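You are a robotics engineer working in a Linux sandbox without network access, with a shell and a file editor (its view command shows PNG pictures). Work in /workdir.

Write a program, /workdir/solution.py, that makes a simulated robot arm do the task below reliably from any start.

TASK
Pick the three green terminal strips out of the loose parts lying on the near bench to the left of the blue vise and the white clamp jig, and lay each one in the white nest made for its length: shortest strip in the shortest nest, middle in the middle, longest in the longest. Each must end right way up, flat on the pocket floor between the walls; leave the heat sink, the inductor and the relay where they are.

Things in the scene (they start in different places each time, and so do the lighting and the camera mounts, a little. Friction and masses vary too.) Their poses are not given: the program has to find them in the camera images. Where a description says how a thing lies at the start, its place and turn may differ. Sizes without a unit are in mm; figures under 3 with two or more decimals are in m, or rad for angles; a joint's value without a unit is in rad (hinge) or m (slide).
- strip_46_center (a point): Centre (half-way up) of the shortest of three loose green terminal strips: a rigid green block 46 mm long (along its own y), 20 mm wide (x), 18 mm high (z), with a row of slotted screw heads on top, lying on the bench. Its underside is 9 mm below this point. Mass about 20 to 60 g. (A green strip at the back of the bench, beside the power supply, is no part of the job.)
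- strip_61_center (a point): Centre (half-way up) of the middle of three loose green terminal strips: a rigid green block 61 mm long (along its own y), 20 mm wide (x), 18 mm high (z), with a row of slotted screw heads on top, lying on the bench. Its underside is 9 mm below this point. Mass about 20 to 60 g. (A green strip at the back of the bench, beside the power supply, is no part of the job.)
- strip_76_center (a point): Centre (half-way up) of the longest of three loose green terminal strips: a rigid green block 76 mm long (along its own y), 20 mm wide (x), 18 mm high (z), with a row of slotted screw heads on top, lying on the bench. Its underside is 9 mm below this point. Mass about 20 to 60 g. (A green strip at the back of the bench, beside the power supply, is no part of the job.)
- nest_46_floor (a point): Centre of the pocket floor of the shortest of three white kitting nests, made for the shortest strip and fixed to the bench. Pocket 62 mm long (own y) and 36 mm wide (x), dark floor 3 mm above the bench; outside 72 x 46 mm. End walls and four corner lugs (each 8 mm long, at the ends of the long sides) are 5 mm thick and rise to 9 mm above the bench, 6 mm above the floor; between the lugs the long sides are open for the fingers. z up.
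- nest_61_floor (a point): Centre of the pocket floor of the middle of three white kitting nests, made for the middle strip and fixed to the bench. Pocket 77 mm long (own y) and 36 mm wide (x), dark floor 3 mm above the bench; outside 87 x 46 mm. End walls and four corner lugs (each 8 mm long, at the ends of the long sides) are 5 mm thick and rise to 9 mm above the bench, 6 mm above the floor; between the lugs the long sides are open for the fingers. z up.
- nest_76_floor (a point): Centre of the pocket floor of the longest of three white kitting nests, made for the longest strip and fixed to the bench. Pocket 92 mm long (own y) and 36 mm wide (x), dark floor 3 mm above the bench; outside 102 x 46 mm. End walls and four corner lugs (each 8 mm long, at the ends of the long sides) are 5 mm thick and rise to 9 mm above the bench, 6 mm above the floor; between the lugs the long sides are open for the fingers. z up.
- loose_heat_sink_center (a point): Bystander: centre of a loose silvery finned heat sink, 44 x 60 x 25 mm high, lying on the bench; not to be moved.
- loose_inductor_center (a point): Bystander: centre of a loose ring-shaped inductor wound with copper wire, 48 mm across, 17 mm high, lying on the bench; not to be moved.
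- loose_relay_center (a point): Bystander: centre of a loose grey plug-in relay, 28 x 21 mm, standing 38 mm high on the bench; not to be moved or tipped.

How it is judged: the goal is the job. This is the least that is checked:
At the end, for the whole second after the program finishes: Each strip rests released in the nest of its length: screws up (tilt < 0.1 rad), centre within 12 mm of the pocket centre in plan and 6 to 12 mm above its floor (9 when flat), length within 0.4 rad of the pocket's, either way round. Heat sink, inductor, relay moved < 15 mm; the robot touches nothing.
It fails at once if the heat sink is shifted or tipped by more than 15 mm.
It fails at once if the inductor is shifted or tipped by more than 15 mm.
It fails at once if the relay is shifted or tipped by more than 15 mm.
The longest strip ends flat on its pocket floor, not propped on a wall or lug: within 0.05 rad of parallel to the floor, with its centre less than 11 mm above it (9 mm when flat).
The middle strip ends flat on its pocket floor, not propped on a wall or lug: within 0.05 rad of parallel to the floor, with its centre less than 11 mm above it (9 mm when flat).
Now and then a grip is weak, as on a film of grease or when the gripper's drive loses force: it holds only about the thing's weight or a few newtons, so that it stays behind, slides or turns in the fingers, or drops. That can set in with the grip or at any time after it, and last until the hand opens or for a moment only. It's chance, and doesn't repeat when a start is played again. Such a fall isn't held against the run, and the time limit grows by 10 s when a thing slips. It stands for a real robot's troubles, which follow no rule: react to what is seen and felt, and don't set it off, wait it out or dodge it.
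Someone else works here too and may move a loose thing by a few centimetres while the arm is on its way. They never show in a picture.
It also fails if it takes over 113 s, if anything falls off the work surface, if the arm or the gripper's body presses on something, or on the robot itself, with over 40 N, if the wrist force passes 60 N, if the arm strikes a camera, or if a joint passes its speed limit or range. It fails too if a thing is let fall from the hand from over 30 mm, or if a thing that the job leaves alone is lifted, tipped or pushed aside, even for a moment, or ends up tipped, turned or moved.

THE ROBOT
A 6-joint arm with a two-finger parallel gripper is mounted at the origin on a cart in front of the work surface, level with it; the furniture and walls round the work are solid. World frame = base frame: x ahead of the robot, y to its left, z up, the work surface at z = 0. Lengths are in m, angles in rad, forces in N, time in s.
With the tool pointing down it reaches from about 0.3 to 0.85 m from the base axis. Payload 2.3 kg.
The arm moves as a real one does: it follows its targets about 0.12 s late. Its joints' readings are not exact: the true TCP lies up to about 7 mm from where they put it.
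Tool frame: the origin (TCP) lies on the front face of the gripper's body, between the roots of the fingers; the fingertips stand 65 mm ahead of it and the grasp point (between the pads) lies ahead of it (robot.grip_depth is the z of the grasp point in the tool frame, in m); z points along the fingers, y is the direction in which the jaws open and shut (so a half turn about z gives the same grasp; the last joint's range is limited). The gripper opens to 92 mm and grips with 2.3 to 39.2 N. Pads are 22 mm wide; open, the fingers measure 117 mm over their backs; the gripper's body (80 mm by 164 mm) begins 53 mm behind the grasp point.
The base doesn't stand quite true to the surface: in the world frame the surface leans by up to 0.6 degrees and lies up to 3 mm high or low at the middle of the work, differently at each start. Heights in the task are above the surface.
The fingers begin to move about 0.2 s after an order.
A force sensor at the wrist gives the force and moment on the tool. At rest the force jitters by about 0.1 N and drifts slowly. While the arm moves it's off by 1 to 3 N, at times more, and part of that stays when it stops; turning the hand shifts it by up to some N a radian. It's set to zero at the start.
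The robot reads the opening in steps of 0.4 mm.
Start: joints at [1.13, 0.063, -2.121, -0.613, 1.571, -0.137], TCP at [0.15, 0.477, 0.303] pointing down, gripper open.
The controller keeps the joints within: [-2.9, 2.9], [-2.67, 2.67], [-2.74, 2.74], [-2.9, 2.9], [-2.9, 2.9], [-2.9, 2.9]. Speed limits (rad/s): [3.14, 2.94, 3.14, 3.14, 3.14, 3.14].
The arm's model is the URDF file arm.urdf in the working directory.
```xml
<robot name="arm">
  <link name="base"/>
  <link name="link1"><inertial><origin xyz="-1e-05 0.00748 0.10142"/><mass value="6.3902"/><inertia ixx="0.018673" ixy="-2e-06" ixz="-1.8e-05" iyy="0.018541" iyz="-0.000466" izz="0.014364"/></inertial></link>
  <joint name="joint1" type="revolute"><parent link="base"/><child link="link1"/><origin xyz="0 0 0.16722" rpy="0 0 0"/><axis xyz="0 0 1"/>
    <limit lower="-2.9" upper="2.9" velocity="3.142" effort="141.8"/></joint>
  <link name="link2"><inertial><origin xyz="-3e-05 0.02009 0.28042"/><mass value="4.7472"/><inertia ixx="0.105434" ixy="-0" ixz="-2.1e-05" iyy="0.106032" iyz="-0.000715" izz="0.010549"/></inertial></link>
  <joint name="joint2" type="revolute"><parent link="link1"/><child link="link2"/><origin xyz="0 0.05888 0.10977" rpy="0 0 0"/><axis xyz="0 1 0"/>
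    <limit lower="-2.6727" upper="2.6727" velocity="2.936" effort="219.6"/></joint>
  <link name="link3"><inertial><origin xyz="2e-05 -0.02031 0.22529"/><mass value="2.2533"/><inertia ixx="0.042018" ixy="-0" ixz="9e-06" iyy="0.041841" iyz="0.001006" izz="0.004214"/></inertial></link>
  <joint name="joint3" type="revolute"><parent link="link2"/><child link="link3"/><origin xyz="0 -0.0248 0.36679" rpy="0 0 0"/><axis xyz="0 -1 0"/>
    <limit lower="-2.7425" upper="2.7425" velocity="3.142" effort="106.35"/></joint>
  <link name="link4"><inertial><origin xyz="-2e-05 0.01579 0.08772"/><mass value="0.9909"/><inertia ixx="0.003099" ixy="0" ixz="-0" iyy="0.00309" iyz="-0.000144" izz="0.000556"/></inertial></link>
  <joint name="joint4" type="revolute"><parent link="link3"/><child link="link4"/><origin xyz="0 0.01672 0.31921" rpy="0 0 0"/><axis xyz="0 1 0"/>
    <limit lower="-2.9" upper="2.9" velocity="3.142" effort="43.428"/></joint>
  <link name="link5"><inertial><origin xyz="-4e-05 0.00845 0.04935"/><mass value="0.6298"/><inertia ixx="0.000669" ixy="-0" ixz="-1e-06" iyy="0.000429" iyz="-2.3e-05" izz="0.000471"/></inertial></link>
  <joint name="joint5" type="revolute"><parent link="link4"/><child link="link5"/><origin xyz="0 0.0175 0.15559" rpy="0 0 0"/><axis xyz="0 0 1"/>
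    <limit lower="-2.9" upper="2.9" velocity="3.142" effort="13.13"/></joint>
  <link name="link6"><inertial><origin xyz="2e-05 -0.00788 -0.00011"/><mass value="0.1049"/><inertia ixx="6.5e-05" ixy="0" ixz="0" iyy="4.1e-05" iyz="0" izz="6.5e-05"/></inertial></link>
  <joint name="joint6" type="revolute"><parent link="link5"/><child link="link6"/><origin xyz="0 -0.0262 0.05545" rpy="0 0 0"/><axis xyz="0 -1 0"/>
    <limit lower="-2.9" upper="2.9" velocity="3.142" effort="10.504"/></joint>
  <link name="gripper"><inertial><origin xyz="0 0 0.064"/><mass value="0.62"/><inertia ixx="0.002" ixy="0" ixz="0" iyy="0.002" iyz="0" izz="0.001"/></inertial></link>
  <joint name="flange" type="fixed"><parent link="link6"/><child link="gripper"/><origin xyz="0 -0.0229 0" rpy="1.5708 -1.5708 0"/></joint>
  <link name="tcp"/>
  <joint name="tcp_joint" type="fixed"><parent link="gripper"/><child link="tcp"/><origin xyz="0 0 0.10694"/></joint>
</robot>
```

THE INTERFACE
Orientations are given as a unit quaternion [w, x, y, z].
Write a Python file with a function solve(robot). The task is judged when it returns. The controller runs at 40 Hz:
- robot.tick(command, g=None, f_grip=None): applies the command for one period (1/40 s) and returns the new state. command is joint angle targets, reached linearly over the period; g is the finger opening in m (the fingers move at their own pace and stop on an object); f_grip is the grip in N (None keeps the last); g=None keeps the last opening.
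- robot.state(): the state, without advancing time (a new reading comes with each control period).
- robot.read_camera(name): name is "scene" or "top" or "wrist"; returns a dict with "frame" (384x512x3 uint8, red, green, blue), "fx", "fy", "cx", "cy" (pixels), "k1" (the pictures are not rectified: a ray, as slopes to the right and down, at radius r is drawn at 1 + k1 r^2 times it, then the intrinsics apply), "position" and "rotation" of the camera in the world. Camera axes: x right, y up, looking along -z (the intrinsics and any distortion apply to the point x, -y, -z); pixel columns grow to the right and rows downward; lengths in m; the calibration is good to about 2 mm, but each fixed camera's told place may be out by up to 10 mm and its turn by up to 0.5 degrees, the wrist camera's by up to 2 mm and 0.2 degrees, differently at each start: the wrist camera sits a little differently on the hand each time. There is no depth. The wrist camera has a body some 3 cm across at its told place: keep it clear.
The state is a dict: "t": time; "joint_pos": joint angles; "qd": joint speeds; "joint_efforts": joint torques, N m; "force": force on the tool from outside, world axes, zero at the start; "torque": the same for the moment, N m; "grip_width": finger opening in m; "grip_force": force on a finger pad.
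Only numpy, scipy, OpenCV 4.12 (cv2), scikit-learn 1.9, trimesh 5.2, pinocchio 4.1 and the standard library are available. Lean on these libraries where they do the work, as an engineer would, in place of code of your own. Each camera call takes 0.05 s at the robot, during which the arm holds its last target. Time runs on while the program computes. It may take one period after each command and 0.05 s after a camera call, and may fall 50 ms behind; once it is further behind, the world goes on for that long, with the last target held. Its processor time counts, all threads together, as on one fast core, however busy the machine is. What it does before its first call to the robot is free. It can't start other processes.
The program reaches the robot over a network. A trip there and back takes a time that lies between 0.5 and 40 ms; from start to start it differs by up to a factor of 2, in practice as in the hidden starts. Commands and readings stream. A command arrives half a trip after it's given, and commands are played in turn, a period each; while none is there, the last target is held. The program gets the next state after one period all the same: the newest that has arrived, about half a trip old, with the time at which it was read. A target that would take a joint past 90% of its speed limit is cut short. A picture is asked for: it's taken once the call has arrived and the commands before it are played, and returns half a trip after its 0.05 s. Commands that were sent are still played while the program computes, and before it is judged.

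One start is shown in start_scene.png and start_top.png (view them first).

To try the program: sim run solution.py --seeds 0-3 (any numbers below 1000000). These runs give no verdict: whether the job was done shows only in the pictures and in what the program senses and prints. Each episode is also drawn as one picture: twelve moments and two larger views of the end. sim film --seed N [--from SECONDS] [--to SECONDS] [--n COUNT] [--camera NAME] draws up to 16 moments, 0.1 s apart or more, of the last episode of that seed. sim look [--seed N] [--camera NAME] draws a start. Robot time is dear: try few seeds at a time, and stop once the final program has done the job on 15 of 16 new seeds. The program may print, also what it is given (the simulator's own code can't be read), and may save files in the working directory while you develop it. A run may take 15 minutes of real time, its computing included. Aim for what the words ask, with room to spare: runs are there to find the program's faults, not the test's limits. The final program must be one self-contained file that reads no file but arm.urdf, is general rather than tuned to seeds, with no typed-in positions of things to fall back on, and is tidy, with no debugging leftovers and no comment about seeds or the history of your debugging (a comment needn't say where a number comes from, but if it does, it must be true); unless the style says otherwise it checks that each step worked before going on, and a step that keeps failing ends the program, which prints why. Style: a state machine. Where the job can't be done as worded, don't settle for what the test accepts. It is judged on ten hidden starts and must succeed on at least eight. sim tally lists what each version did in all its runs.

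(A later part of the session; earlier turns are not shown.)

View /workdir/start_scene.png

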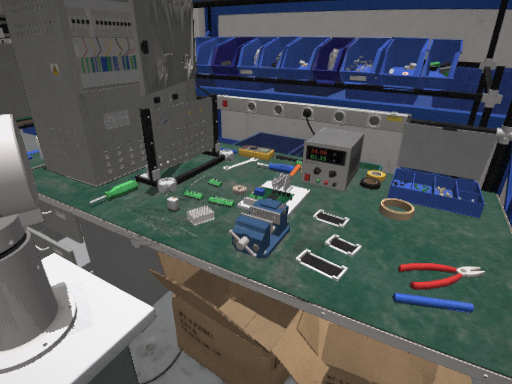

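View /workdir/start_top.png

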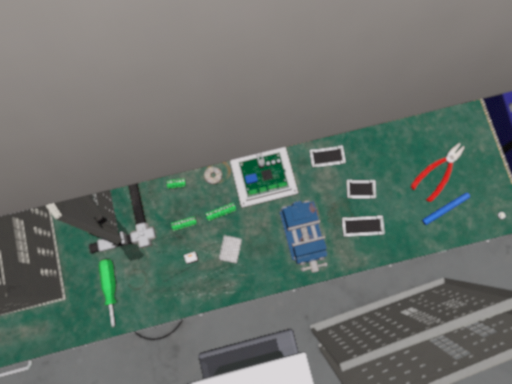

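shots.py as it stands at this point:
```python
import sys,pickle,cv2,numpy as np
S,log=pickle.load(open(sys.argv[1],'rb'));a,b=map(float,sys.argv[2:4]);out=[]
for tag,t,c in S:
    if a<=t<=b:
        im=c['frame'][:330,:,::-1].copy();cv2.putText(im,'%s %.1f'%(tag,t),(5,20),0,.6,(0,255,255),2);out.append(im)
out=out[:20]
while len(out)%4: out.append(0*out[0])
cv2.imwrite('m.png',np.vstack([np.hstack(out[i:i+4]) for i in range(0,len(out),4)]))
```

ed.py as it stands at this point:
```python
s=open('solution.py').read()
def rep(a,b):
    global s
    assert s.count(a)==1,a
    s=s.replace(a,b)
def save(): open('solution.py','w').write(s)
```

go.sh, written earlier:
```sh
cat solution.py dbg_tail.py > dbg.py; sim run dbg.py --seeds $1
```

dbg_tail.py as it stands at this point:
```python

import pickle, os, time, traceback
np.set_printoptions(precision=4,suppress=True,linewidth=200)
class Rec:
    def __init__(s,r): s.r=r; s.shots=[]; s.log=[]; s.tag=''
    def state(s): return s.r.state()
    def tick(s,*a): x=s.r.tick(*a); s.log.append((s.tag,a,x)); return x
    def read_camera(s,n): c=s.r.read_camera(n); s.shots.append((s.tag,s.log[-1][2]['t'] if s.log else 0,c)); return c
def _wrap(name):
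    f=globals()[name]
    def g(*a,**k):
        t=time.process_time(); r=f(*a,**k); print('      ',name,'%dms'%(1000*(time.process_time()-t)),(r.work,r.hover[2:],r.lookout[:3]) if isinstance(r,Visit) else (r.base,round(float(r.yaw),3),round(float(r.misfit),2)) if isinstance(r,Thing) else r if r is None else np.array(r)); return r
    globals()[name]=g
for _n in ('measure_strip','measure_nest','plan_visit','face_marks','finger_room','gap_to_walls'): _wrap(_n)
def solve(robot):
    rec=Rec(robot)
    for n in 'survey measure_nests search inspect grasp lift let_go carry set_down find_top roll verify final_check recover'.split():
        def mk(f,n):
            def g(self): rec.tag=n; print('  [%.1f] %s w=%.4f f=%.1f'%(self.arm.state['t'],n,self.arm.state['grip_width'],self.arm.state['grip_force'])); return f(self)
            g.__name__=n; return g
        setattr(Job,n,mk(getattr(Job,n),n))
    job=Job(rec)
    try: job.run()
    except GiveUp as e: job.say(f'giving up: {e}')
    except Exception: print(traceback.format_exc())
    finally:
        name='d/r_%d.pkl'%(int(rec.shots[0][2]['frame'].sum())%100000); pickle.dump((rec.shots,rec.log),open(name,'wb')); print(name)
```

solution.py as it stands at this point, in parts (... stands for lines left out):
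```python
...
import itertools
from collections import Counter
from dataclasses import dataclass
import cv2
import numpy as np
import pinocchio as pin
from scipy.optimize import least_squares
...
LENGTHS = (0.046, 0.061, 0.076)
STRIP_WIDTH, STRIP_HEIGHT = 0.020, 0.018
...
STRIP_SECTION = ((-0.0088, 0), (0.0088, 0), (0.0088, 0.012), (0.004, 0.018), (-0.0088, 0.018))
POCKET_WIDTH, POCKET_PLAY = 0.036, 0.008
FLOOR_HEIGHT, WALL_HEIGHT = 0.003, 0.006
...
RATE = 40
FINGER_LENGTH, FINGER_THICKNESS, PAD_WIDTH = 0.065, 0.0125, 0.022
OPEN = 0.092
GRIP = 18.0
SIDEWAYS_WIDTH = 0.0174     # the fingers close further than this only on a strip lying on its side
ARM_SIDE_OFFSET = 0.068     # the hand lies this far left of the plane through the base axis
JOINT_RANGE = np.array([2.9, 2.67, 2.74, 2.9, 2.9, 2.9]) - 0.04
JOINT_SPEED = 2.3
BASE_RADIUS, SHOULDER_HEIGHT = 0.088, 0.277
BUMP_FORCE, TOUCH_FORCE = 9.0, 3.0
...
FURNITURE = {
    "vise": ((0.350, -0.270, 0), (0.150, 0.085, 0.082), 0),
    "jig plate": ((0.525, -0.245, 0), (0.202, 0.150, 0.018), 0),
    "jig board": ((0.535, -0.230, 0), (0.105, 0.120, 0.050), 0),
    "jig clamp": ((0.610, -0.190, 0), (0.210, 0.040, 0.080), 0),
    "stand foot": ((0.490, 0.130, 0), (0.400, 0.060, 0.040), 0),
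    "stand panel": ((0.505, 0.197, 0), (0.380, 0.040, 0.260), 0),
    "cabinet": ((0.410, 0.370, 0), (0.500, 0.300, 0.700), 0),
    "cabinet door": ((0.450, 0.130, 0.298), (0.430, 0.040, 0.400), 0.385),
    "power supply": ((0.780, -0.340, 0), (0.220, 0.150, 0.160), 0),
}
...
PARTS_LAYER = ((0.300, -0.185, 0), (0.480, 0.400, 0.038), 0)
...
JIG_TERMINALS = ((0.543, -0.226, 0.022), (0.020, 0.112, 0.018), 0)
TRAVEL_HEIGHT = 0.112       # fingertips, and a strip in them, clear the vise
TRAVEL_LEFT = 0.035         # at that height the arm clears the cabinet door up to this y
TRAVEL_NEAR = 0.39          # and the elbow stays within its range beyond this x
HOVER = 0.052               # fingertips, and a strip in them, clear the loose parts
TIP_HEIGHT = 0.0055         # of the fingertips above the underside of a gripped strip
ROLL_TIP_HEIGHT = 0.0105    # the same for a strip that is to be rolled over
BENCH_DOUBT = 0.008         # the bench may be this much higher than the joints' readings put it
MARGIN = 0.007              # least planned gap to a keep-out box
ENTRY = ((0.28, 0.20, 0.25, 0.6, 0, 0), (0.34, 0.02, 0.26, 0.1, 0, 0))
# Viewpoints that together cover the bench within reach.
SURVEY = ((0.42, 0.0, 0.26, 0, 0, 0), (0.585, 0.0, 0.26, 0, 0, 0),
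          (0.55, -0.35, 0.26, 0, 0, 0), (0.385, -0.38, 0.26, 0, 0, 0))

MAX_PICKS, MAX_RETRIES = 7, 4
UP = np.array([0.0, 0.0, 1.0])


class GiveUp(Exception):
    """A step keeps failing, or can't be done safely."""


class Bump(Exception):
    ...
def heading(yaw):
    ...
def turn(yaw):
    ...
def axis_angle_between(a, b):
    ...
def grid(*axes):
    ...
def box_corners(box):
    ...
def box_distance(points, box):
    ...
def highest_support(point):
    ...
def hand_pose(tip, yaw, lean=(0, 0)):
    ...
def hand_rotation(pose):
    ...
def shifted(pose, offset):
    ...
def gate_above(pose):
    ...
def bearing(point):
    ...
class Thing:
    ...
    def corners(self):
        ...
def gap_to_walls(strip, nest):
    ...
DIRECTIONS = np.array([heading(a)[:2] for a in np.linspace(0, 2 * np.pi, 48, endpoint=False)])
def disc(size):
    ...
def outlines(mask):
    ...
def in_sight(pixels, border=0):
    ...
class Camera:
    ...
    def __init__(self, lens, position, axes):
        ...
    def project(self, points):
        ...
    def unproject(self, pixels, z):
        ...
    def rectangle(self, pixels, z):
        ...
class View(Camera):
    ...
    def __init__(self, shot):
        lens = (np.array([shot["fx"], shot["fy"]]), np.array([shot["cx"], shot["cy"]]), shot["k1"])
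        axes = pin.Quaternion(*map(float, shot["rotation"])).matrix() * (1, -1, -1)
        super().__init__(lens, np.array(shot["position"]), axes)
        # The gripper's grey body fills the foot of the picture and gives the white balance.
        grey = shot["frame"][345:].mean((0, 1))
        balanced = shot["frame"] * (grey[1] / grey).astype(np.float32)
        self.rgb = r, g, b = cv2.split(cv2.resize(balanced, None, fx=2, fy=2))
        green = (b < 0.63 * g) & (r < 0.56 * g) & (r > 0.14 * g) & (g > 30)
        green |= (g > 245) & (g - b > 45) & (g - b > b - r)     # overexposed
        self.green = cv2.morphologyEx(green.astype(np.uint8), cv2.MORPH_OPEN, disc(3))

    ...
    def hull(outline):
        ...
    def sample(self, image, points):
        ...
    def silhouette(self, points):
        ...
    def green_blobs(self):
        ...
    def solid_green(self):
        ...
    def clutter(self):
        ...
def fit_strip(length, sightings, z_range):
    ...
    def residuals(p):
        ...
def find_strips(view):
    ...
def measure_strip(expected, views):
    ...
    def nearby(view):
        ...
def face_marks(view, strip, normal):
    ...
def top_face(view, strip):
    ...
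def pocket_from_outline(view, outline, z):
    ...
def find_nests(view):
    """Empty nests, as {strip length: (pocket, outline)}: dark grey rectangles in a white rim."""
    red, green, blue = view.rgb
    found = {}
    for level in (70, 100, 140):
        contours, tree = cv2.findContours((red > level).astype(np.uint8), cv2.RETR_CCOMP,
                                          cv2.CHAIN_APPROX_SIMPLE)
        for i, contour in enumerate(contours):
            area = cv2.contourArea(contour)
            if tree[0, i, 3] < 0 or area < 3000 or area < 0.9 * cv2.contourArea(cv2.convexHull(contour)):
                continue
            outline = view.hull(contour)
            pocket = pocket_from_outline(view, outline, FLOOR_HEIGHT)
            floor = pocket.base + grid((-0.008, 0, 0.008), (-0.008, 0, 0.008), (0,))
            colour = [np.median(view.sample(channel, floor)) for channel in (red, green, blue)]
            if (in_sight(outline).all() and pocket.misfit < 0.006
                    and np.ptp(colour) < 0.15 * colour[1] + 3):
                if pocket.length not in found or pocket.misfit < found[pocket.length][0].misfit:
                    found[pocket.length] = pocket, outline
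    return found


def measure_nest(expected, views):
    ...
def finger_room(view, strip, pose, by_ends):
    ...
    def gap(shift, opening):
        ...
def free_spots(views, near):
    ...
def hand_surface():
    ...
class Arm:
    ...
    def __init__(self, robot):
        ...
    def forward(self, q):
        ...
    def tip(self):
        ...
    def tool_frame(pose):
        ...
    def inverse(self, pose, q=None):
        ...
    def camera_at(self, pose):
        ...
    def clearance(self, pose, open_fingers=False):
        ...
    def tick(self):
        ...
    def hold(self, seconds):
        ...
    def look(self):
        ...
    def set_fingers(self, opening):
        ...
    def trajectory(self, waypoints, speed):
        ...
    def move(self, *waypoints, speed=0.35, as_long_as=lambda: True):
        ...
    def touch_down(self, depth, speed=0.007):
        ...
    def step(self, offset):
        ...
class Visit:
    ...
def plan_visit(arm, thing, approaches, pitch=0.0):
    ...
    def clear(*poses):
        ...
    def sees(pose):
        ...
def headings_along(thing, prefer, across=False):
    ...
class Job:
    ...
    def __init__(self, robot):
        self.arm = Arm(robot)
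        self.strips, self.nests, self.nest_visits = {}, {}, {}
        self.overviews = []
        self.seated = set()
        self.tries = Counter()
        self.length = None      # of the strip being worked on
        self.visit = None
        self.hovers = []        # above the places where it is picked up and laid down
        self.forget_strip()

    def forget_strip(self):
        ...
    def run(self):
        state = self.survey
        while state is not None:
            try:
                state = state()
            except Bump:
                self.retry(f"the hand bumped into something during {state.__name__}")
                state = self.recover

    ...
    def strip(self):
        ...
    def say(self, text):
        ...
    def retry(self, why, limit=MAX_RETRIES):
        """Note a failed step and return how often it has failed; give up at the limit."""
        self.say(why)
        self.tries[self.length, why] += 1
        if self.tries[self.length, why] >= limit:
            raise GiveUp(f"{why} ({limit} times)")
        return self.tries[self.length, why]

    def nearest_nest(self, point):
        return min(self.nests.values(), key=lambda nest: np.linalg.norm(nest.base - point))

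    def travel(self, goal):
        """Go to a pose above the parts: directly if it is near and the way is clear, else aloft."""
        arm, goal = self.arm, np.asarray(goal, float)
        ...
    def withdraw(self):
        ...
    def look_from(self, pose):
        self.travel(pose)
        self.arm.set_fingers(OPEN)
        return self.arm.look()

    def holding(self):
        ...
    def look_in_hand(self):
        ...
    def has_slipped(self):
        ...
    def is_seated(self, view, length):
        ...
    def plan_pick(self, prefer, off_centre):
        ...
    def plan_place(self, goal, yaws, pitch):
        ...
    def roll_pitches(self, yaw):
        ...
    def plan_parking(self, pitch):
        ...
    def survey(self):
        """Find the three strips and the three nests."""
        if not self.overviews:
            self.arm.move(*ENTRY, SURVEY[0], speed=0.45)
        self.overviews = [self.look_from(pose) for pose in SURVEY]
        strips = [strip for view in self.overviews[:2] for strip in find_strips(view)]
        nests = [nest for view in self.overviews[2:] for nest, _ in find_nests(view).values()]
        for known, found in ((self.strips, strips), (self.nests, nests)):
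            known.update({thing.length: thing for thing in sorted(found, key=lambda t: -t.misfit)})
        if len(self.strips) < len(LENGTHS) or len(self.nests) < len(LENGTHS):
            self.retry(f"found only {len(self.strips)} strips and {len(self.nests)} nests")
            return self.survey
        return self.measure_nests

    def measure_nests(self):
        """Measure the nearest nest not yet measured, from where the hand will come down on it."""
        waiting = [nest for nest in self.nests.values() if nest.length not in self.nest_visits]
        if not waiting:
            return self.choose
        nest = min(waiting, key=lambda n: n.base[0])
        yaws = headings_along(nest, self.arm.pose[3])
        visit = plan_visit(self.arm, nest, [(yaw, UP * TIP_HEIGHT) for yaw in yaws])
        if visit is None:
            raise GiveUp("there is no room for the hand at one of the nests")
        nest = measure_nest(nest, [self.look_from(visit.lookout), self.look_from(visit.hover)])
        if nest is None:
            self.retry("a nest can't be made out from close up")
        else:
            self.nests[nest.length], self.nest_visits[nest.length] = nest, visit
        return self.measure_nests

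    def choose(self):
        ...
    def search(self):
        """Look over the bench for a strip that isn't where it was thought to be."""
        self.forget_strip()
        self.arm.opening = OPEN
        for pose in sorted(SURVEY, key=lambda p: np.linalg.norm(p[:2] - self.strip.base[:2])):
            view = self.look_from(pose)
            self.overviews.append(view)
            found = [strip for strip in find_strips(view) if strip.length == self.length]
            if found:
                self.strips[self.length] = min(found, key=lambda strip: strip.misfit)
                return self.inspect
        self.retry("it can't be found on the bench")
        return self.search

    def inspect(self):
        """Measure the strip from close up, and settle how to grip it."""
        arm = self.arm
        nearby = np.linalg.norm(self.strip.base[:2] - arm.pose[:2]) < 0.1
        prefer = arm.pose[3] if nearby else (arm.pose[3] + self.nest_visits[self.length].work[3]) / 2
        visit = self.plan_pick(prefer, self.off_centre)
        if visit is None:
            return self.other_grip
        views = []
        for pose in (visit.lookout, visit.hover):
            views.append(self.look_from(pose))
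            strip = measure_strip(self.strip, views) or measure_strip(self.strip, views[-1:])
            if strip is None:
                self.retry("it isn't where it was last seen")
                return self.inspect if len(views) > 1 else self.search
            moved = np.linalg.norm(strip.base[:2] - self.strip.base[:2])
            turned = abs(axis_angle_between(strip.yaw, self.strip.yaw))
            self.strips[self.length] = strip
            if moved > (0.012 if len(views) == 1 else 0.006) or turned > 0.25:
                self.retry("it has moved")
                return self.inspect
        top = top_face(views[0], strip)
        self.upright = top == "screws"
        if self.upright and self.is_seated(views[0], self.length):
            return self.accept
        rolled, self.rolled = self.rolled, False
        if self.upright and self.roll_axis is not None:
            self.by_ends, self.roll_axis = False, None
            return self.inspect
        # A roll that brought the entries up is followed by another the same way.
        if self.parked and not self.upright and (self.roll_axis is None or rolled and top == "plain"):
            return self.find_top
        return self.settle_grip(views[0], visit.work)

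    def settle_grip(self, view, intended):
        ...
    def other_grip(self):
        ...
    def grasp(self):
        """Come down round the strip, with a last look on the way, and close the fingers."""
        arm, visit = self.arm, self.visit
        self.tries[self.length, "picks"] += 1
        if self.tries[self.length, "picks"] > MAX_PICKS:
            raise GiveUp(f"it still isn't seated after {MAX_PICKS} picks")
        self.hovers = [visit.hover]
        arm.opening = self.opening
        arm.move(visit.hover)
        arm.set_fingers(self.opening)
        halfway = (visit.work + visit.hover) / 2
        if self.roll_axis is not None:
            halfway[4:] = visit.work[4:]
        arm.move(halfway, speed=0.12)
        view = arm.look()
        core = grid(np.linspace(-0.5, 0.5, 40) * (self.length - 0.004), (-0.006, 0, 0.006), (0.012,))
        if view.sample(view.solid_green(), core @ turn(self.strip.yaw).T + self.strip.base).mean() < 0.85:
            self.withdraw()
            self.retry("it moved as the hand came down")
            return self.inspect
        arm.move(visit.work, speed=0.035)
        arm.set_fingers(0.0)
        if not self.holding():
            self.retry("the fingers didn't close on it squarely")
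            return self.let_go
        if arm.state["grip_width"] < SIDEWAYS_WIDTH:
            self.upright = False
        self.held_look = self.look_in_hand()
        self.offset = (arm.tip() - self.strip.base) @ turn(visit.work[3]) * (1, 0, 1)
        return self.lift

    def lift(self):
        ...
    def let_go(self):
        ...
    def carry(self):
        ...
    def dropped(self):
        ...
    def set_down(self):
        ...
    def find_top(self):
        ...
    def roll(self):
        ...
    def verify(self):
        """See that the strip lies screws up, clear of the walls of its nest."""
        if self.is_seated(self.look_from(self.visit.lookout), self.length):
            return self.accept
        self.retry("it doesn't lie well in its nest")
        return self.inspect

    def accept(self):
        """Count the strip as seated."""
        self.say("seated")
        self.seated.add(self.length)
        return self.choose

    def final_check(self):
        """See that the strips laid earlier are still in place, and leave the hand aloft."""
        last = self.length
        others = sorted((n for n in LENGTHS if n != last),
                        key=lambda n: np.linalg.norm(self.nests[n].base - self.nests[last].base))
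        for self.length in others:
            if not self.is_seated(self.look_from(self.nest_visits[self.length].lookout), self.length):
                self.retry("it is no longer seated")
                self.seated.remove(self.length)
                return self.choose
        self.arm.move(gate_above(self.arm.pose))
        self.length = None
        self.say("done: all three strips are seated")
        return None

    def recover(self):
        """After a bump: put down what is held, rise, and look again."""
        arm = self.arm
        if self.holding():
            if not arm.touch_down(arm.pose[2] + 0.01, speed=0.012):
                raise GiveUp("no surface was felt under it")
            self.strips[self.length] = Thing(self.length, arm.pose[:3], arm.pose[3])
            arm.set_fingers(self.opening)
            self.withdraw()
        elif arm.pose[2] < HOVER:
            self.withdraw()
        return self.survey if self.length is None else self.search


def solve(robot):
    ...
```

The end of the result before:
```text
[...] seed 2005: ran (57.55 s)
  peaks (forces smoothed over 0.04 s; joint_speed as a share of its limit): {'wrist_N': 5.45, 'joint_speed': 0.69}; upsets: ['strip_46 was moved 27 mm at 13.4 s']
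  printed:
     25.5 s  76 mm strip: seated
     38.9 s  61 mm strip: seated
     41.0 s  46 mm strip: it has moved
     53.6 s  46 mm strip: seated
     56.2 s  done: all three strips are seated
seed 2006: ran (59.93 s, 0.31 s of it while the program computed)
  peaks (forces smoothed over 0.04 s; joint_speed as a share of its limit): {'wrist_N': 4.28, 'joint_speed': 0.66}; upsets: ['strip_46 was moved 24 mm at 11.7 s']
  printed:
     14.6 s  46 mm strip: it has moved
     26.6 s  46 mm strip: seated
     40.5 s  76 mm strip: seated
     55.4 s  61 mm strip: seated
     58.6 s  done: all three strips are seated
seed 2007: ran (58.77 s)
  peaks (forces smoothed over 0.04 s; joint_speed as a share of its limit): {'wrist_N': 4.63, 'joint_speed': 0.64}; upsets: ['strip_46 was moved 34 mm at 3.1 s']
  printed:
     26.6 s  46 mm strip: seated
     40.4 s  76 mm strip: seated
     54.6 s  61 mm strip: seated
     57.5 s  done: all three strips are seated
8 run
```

```bash
cd /workdir; a=$(sim film --seed 2000 --from 14.5 --to 18.2 --n 12 --camera wrist | awk '{print $2}'); cp $a m2.png; sh go.sh 2000 | cut -c1-200 | head -60
```

View /workdir/m2.png

```text
seed 2000: stopped at 18.20 s: the force at the wrist passed 60 N (18.2 s)
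  peaks (forces smoothed over 0.04 s; joint_speed as a share of its limit): {'wrist_N': 61.7, 'joint_speed': 0.65}; upsets: ['strip_46 was moved 18 mm at 1.6 s']
  printed:
      [0.0] survey w=0.0917 f=0.0
      [6.1] measure_nests w=0.0917 f=0.0
           plan_visit 7ms (array([ 0.4454, -0.4609,  0.0085, -1.4021,  0.    ,  0.    ]), array([ 0.0605, -1.4021,  0.    , -0.    ]), array([ 0.4344, -0.3968,  0.0705]))
           measure_nest 15ms (array([ 0.4458, -0.4567,  0.0123]), 1.742, 0.0)
      [8.4] measure_nests w=0.0917 f=0.0
           plan_visit 4ms (array([ 0.528 , -0.36  ,  0.0085, -1.51  ,  0.    ,  0.    ]), array([ 0.0605, -1.51  ,  0.    , -0.    ]), array([ 0.524 , -0.2951,  0.0705]))
           measure_nest 15ms (array([ 0.5267, -0.3583,  0.0113]), 1.632, 0.0)
      [10.7] measure_nests w=0.0917 f=0.0
           plan_visit 8ms (array([ 0.6551, -0.3038,  0.0085, -1.4683,  0.    ,  0.    ]), array([ 0.0605, -1.4683,  0.    , -0.    ]), array([ 0.6485, -0.2391,  0.0705]))
           measure_nest 19ms (array([ 0.6534, -0.303 ,  0.0098]), 1.667, 0.0)
      [12.9] measure_nests w=0.0917 f=0.0
      [12.9] inspect w=0.0917 f=0.0
           plan_visit 8ms (array([ 0.5969, -0.0536,  0.0005, -2.6753,  0.    , -0.    ]), array([ 0.0625, -2.6753, -0.    , -0.    ]), array([ 0.655 , -0.0244,  0.0725]))
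           measure_strip 7ms (array([ 0.598 , -0.0503,  0.0045]), 3.575, 0.41)
           measure_strip 8ms None
           measure_strip 3ms (array([ 0.6013, -0.0463, -0.0036]), 3.521, 1.51)
           face_marks 0ms [0.2486 1.0227]
           finger_room 8ms [0.008 0.    0.036]
           plan_visit 7ms (array([ 0.6013, -0.0463,  0.0019, -2.7624,  0.    , -0.    ]), array([ 0.0639, -2.7624, -0.    , -0.    ]), array([ 0.6616, -0.0223,  0.0739]))
      [15.4] grasp w=0.0917 f=0.0
    d/r_18047.pkl
seed 2000 drawn, picture: /workdir/pics/film_38_2000.png
1 run
```

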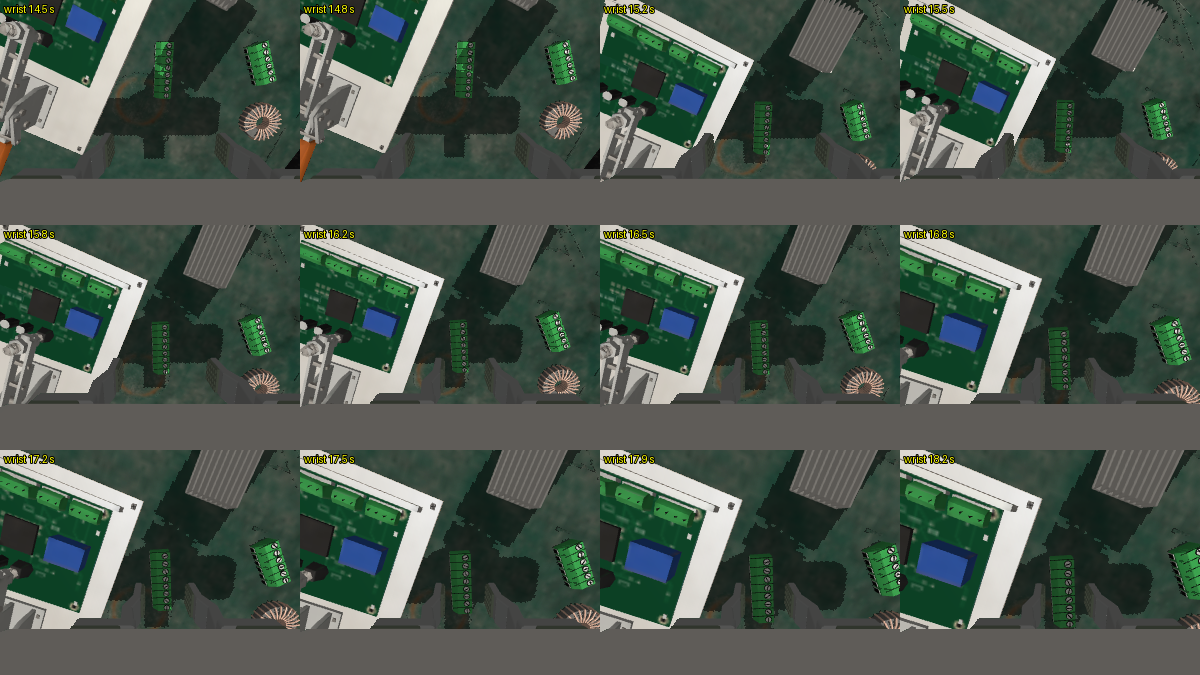

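```bash
cd /workdir; python -c "
from solution import *
import pickle
S,L=pickle.load(open('d/r_18047.pkl','rb'));V=View(S[-2][2]);im=np.dstack(V.rgb[::-1]).clip(0,255).astype('u1')
c=im[320:620,440:700];a=cv2.resize(cv2.convertScaleAbs(c,alpha=2),None,fx=3,fy=3);b=cv2.resize(V.green[320:620,440:700]*255,None,fx=3,fy=3)
cv2.imwrite('m.png',np.hstack([a,np.dstack([b]*3)]))
print(S[-2][2]['frame'][345:].mean((0,1)));print(im[500:580:3,535,::-1].tolist())
for tag,a,s in L[-10:]: print(s['t'],s['force'].round(1))
"
```

View /workdir/m.png

```text
[107.49624399 106.28180088 103.69626402]
[[31, 86, 45], [34, 88, 46], [33, 87, 46], [33, 88, 47], [34, 88, 47], [30, 82, 43], [27, 57, 36], [30, 84, 43], [31, 87, 44], [31, 87, 45], [31, 84, 44], [39, 65, 46], [41, 54, 47], [40, 53, 47], [40, 53, 46], [44, 54, 49], [45, 55, 49], [44, 55, 49], [45, 56, 49], [44, 56, 49], [49, 58, 52], [51, 59, 53], [53, 60, 54], [51, 59, 52], [60, 69, 60], [74, 85, 72], [80, 88, 73]]
17.95 [ 1.  -0.1  0.9]
17.975 [0.8 0.1 0.1]
18.0 [ 0.8 -0.2  0.1]
18.025 [ 0.8 -0.1  0.4]
18.05 [ 1.2 -0.1 -0.2]
18.075 [ 1.6 -0.2 -0.7]
18.1 [ 1.3 -0.5 -0.5]
18.125 [-14.4   2.7  22.5]
18.15 [-37.    8.7  47.7]
18.175 [-48.2  10.5  55.9]
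```

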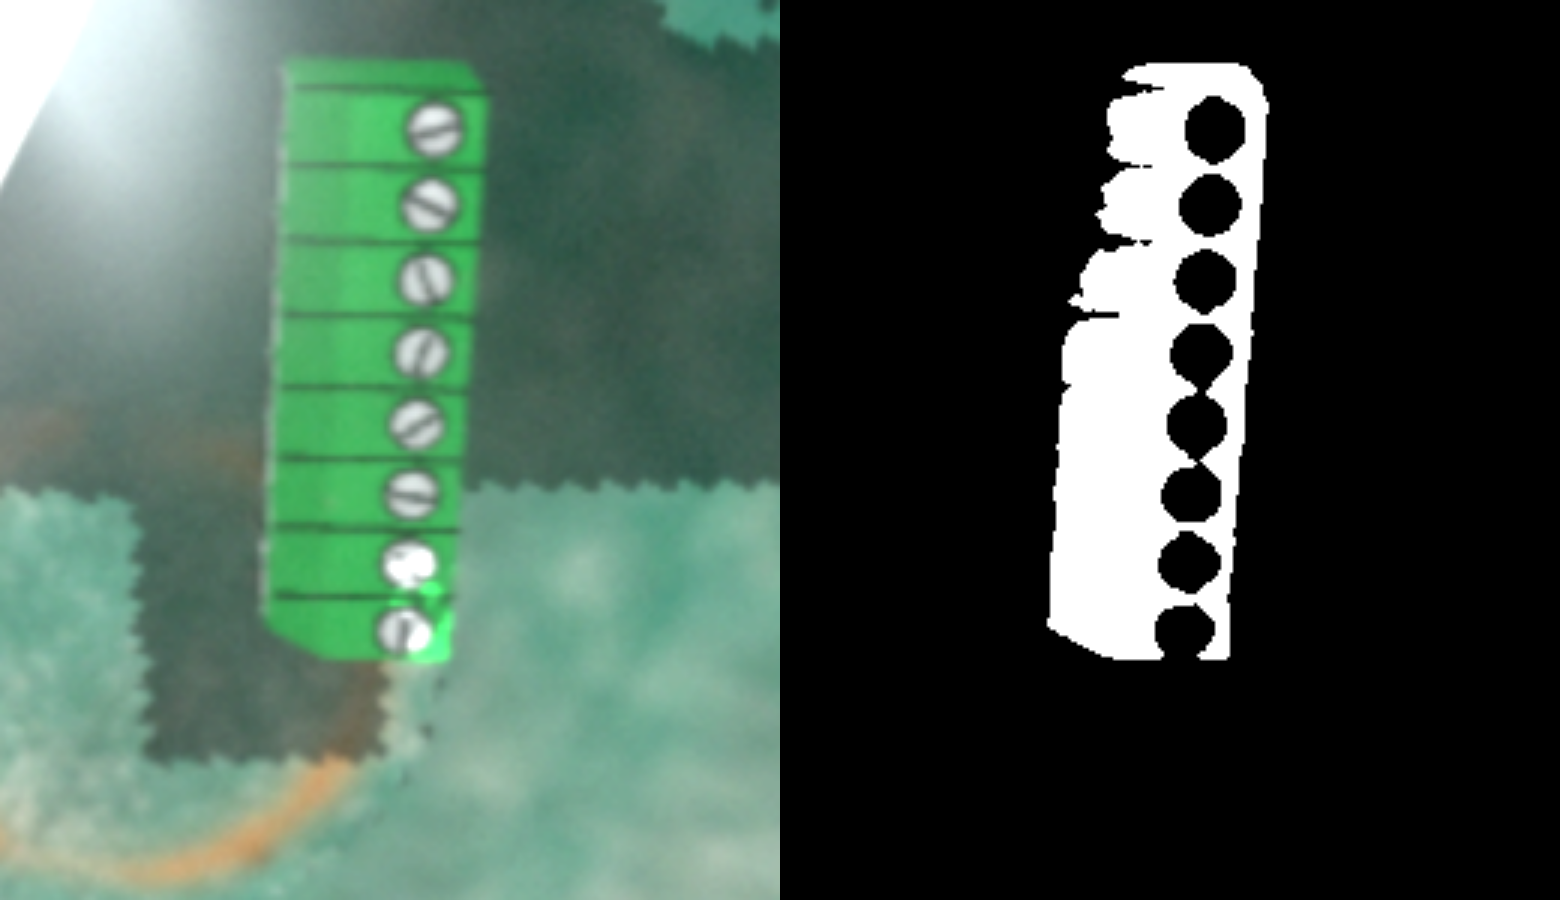

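```bash
cd /workdir; python shots.py d/r_18047.pkl 0 20
```

View /workdir/m.png

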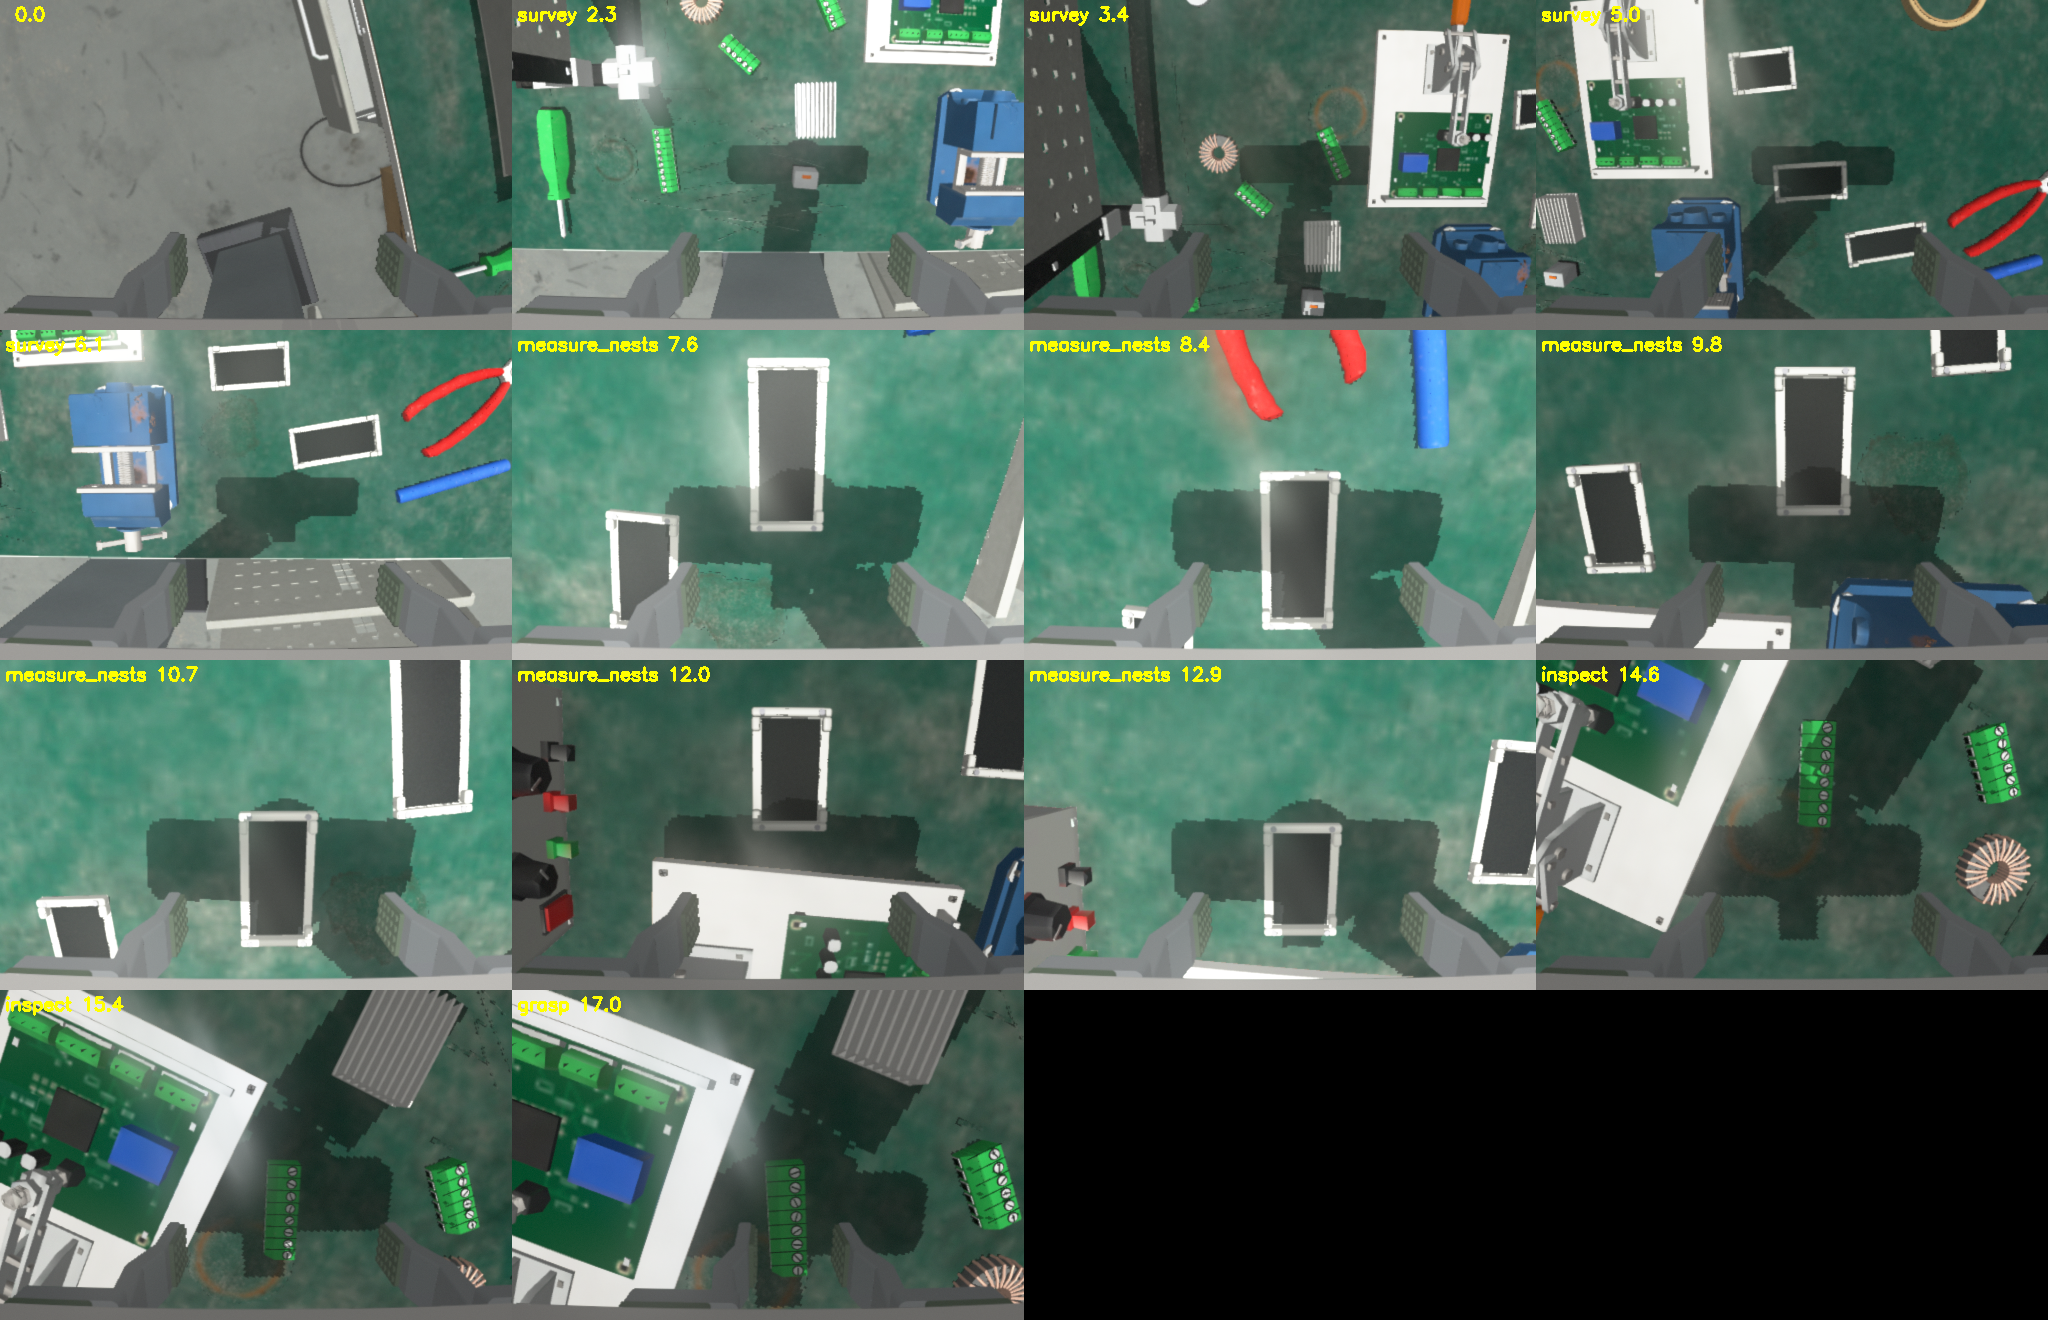

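```bash
cd /workdir; cp solution.py old.py; python - <<'E'
import ed
from ed import rep,save
def between(a,b): return ed.s[ed.s.index(a):ed.s.index(b)]
rep('''        green |= (g > 245) & (g - b > 45) & (g - b > b - r)     # overexposed
''','''        # Overexposure or a smudge on the lens makes a strip pale, but leaves it its hue.
        tint = cv2.blur(np.minimum(g - b - 0.6 * (b - r), g - r), (3, 3))
        green |= ((tint > 13) & (tint > 0.5 * cv2.dilate(tint, np.ones((9, 9))))
                  & (g - b > 1.3 * (b - r)) & (b - r > 0.1 * (g - b)))
''')
rep('''    for level in (70, 100, 140):
        contours, tree = cv2.findContours((red > level).astype(np.uint8), cv2.RETR_CCOMP,
                                          cv2.CHAIN_APPROX_SIMPLE)
''','''    ridges = cv2.morphologyEx(red, cv2.MORPH_TOPHAT, np.ones((35, 35)))
    for rims in (red > 70, red > 100, red > 140, ridges > 22, ridges > 45):
        contours, tree = cv2.findContours(rims.astype(np.uint8), cv2.RETR_CCOMP, cv2.CHAIN_APPROX_SIMPLE)
''')
rep("np.ptp(colour) < 0.15 * colour[1] + 3","np.ptp(colour) < 0.3 * colour[1] + 3")
rep('''MAX_PICKS, MAX_RETRIES = 7, 4
''','''# Shifts of a viewpoint, in the frame of the hand's heading, for when a thing can't be made out.
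SIDESTEPS = ((0, 0, 0), (-0.012, 0.022, 0.008), (-0.012, -0.022, 0.008))

MAX_PICKS, MAX_RETRIES = 7, 5
''')
rep('''        self.travel(pose)
        self.arm.set_fingers(OPEN)
''','''        aside = shifted(np.array(pose), turn(pose[3]) @ SIDESTEPS[self.misses % len(SIDESTEPS)])
        self.travel(aside if self.arm.clearance(aside, open_fingers=True) > MARGIN else pose)
        self.arm.set_fingers(OPEN)
''')
rep('''    def nearest_nest(''','''    def look_again(self, why):
        """Note a failure to see, so that the next pictures are taken from a little aside."""
        self.misses += 1
        self.retry(why)

    def nearest_nest(''')
rep('''        self.length = None      # of''','''        self.misses = 0         # failures to see, in a row
        self.length = None      # of''')
for w in ('f"found only','"a nest can','"it can\'t be found','"it doesn\'t lie well','"it is no longer'): rep('self.retry('+w,'self.look_again('+w)
rep('''            return self.survey
        return self.measure_nests''','''            return self.survey
        self.misses = 0
        return self.measure_nests''')
rep('''self.nest_visits[nest.length] = nest, visit
''','''self.nest_visits[nest.length] = nest, visit
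            self.misses = 0
''')
rep('''        self.seated.add(self.length)
''','''        self.seated.add(self.length)
        self.misses = 0
''')
rep(between("        views = []\n","        top = top_face(views[0]"),'''        views = [self.look_from(visit.lookout)]
        expected, strip = self.strip, measure_strip(self.strip, views)
        if strip is None:
            self.look_again("it isn't where it was last seen")
            return self.search
        self.strips[self.length] = strip
        if (np.linalg.norm((strip.base - expected.base)[:2]) > 0.012
                or abs(axis_angle_between(strip.yaw, expected.yaw)) > 0.25):
            self.retry("it has moved")
            return self.inspect
        views.append(self.look_from(visit.hover))
        strip = measure_strip(strip, views)
        # A strip that lies askew fits only roughly, from whichever side it is seen.
        if strip is None or strip.misfit > GOOD_FIT and self.misses < len(SIDESTEPS) - 1:
            self.look_again("the two pictures of it don't agree")
            return self.inspect
        self.strips[self.length], self.misses = strip, 0
''')
rep('''MAX_PICKS, MAX''','''GOOD_FIT = 1.2              # misfit of a strip's outline, in pixels, up to which its height is trusted
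MAX_PICKS, MAX''')
rep('''        arm.move(visit.work, speed=0.035)
''','''        doubt = 0.005 if self.strip.misfit < GOOD_FIT else 0.010      # in its height
        arm.move(shifted(visit.work, UP * doubt), speed=0.025)
        if arm.touch_down(doubt, speed=0.010):
            arm.move(shifted(arm.pose, UP * 0.003))
''')
save()
E
cat > t6.py <<'E'
import sys,importlib,pickle,numpy as np,cv2,glob
import old,solution as new
rng=np.random.default_rng(0);U,W=np.meshgrid(np.arange(512),np.arange(384))
def smudge(c,p):
    if p is None: return c
    a=(p[2]*np.exp(-((U-p[0])**2/(2*28**2)+(W-p[1])**2/(2*45**2))))[...,None];f=c['frame'].astype('f4')
    return dict(c,frame=(f*(1-a)+a*(cv2.GaussianBlur(f,(0,0),22)+15)).clip(0,255).astype('u1'))
R={(m,k,c):[] for m in('old','new') for k in('nest','strip','seat','survey') for c in(0,1)}
for f in ['d/r_%d.pkl'%k for k in(51925,79488,64342,52789,74819,89693,18047)]:
    S,L=pickle.load(open(f,'rb'));tags=[t for t,_,_ in S];C=[c for _,_,c in S]
    mi=[i for i,t in enumerate(tags) if t=='measure_nests'][::2];gi=[i-2 for i,t in enumerate(tags) if t=='grasp' and tags[i-1]=='inspect']
    rn={};rs={}
    for i in mi: V=[old.View(c) for c in C[i:i+2]];rn[i]=old.measure_nest(min((p for p,_ in old.find_nests(V[0]).values()),key=lambda p:np.linalg.norm(p.base-V[0].position)),V)
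    for i in gi: V=[old.View(c) for c in C[i:i+3]];s=min(old.find_strips(V[0]),key=lambda p:np.linalg.norm(V[2].project(p.base)-(283,230)));rs[i]=old.measure_strip(s,V[:2]) or s
    for p in [None]+([] if '18047' in f else [(rng.uniform(240,330),rng.uniform(70,260),rng.uniform(.4,.7)) for _ in range(6)]):
      for nm,M in(('old',old),('new',new)):
        k=int(p is not None);VV=lambda i:M.View(smudge(C[i],p))
        for i,n in rn.items(): r=M.measure_nest(n,[VV(i),VV(i+1)]);R[nm,'nest',k].append(np.nan if r is None else abs(r.base-n.base).max()*1e3)
        for i,n in rs.items():
            r=M.measure_strip(n,[VV(i),VV(i+1)]);R[nm,'strip',k].append(np.nan if r is None or r.misfit>1.2 or M.top_face(VV(i),r)!='screws' else abs(r.base-n.base).max()*1e3)
            if p is None and nm=='new': print('%.1f/%.2f'%(1e3*(r.base-n.base)[2],r.misfit),end=' ')
        class J: nests={n.length:n for n in rn.values()}
        for i,t in enumerate(tags):
            if t=='verify': V=VV(i);R[nm,'seat',k].append(0 if M.Job.is_seated(J,V,min(rn.values(),key=lambda n:np.linalg.norm(n.base-V.position)).length) else np.nan)
        if '51925' not in f: R[nm,'survey',k].append(0 if len({s.length for i in(1,2) for s in M.find_strips(VV(i))})==3==len({s for i in(3,4) for s in M.find_nests(VV(i))}) else np.nan)
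print()
for k,v in R.items(): v=np.array(v,float);print(k,'fail %d/%d'%(np.isnan(v).sum(),len(v)),'max err %.1f'%np.nanmax(v))
E
python t6.py
```

```text
0.0/0.60 0.1/0.39 0.0/0.61 0.0/0.51 0.0/0.64 0.3/0.48 0.1/0.53 0.3/0.67 -0.0/0.62 0.0/0.54 0.7/0.70 4.1/1.63 
Traceback (most recent call last):
  File "/workdir/t6.py", line 21, in <module>
    if p is None and nm=='new': print('%.1f/%.2f'%(1e3*(r.base-n.base)[2],r.misfit),end=' ')
                                                        ^^^^^^
AttributeError: 'NoneType' object has no attribute 'base'
```

```bash
cd /workdir; cat > t7.py <<'E'
from solution import *
import pickle
out=[]
for f,ts in(('d/r_52789.pkl',(41,44)),('d/r_74819.pkl',(13,16)),('d/r_18047.pkl',(14,16))):
  for tag,t,c in pickle.load(open(f,'rb'))[0]:
    if ts[0]<t<ts[1] and tag=='inspect':
      V=View(c);im=np.dstack(V.rgb[::-1]).clip(0,255).astype('u1');im[V.green>0,2]=255;out.append(cv2.resize(im,None,fx=.65,fy=.65));print(c['frame'][345:].mean((0,1)))
cv2.imwrite('m.png',np.vstack([np.hstack(out[:3]),np.hstack(out[3:6])]))
E
python t7.py
```

View /workdir/m.png

```text
[162.40990585 168.0070613  171.49213742]
[163.49714543 169.13802083 172.66005609]
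[114.77969752 117.82992788 116.08764022]
[191.08949319 195.94716546 193.16871995]
[111.93204127 110.70502804 108.01993189]
[107.49624399 106.28180088 103.69626402]
```

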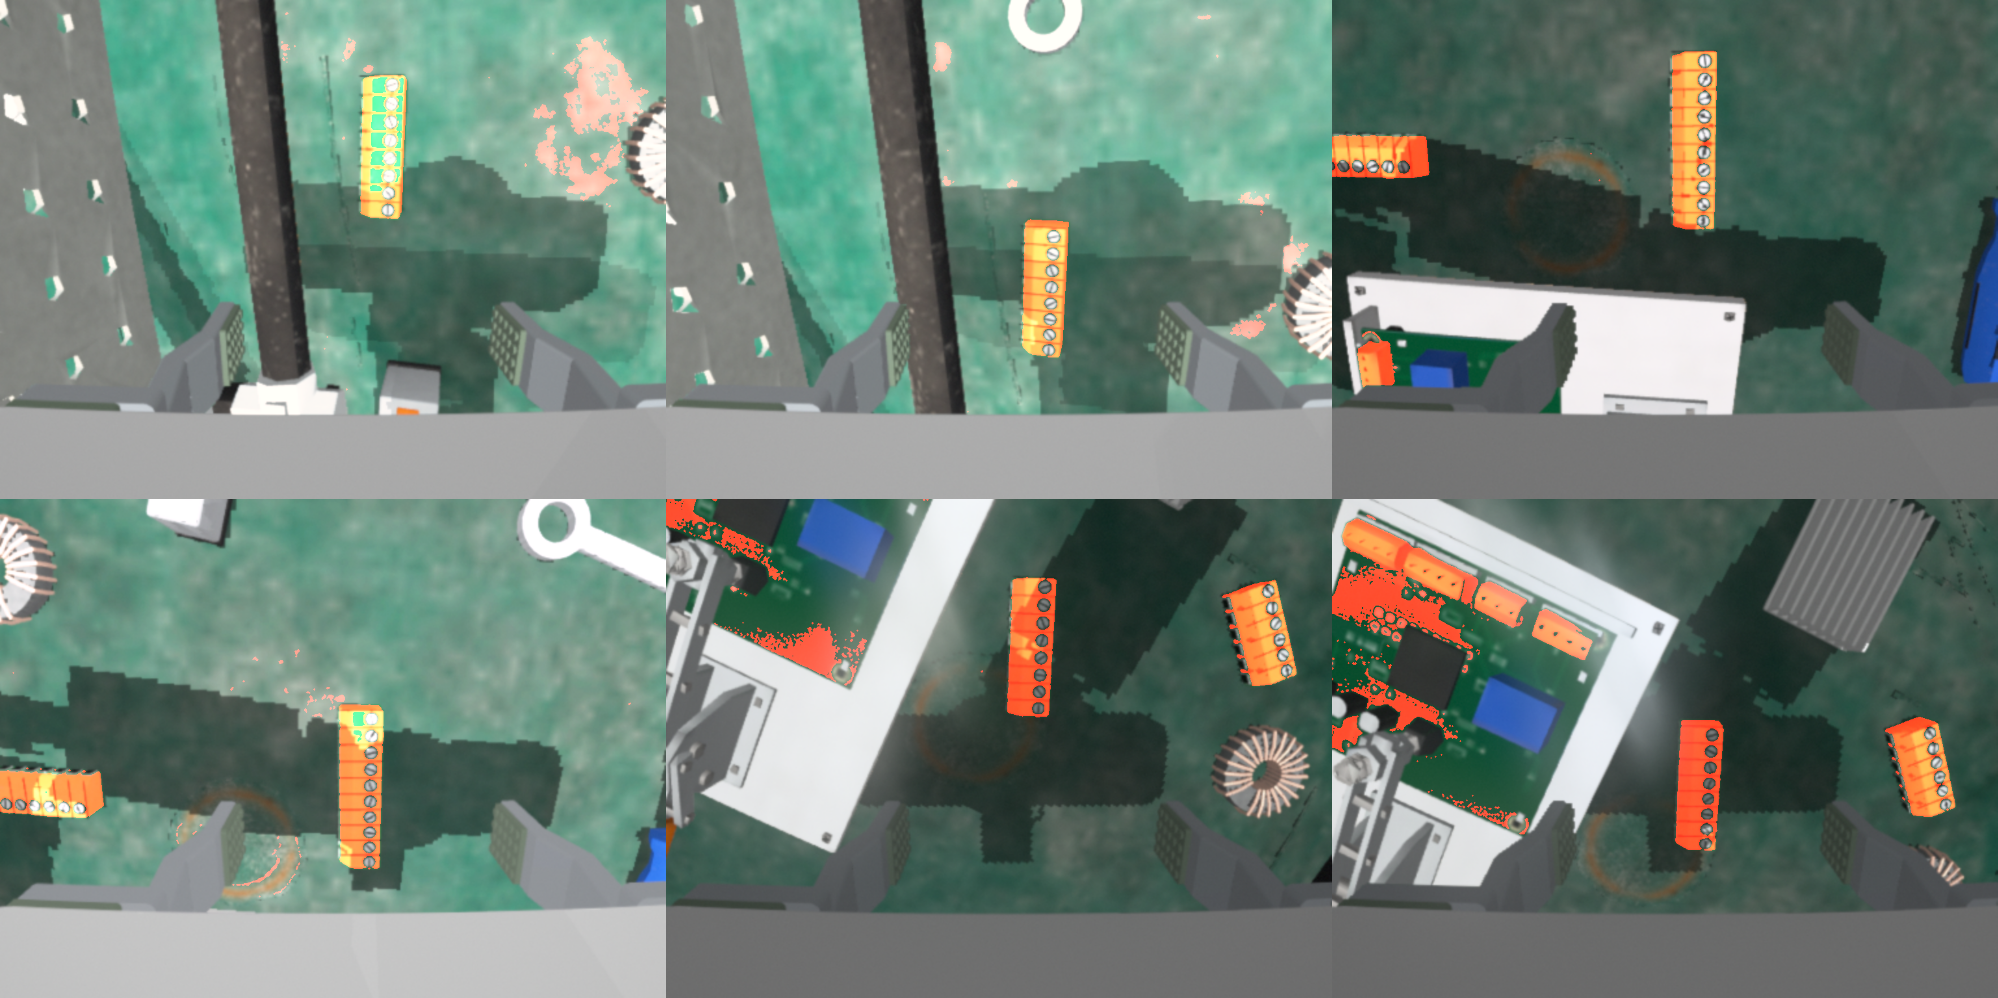

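```bash
cd /workdir; python - <<'E'
from ed import *
rep('''        # Overexposure or a smudge on''','''        green |= (g > 245) & (g - b > 45) & (g - b > 0.9 * (b - r))     # overexposed
        # A smudge on''')
rep("(tint > 13)","(tint > 5 + 0.11 * g)")
save()
E
python t6.py
```

```text
0.0/0.60 0.1/0.39 0.0/0.61 0.0/0.51 0.0/0.64 0.3/0.48 0.1/0.53 0.3/0.67 -0.0/0.62 0.0/0.54 0.7/0.70 0.4/0.59 0.3/0.44 0.7/0.64 0.0/0.54 0.5/0.73 -0.0/0.57 0.3/0.68 0.7/0.63 
('old', 'nest', 0) fail 0/21 max err 0.0
('old', 'nest', 1) fail 0/108 max err 2.5
('old', 'strip', 0) fail 1/19 max err 0.0
('old', 'strip', 1) fail 31/108 max err 1.0
('old', 'seat', 0) fail 0/18 max err 0.0
('old', 'seat', 1) fail 20/108 max err 0.0
('old', 'survey', 0) fail 0/6 max err 0.0
('old', 'survey', 1) fail 1/30 max err 0.0
('new', 'nest', 0) fail 0/21 max err 1.0
('new', 'nest', 1) fail 0/108 max err 2.5
('new', 'strip', 0) fail 0/19 max err 0.7
('new', 'strip', 1) fail 3/108 max err 0.8
('new', 'seat', 0) fail 0/18 max err 0.0
('new', 'seat', 1) fail 0/108 max err 0.0
('new', 'survey', 0) fail 0/6 max err 0.0
('new', 'survey', 1) fail 0/30 max err 0.0
```

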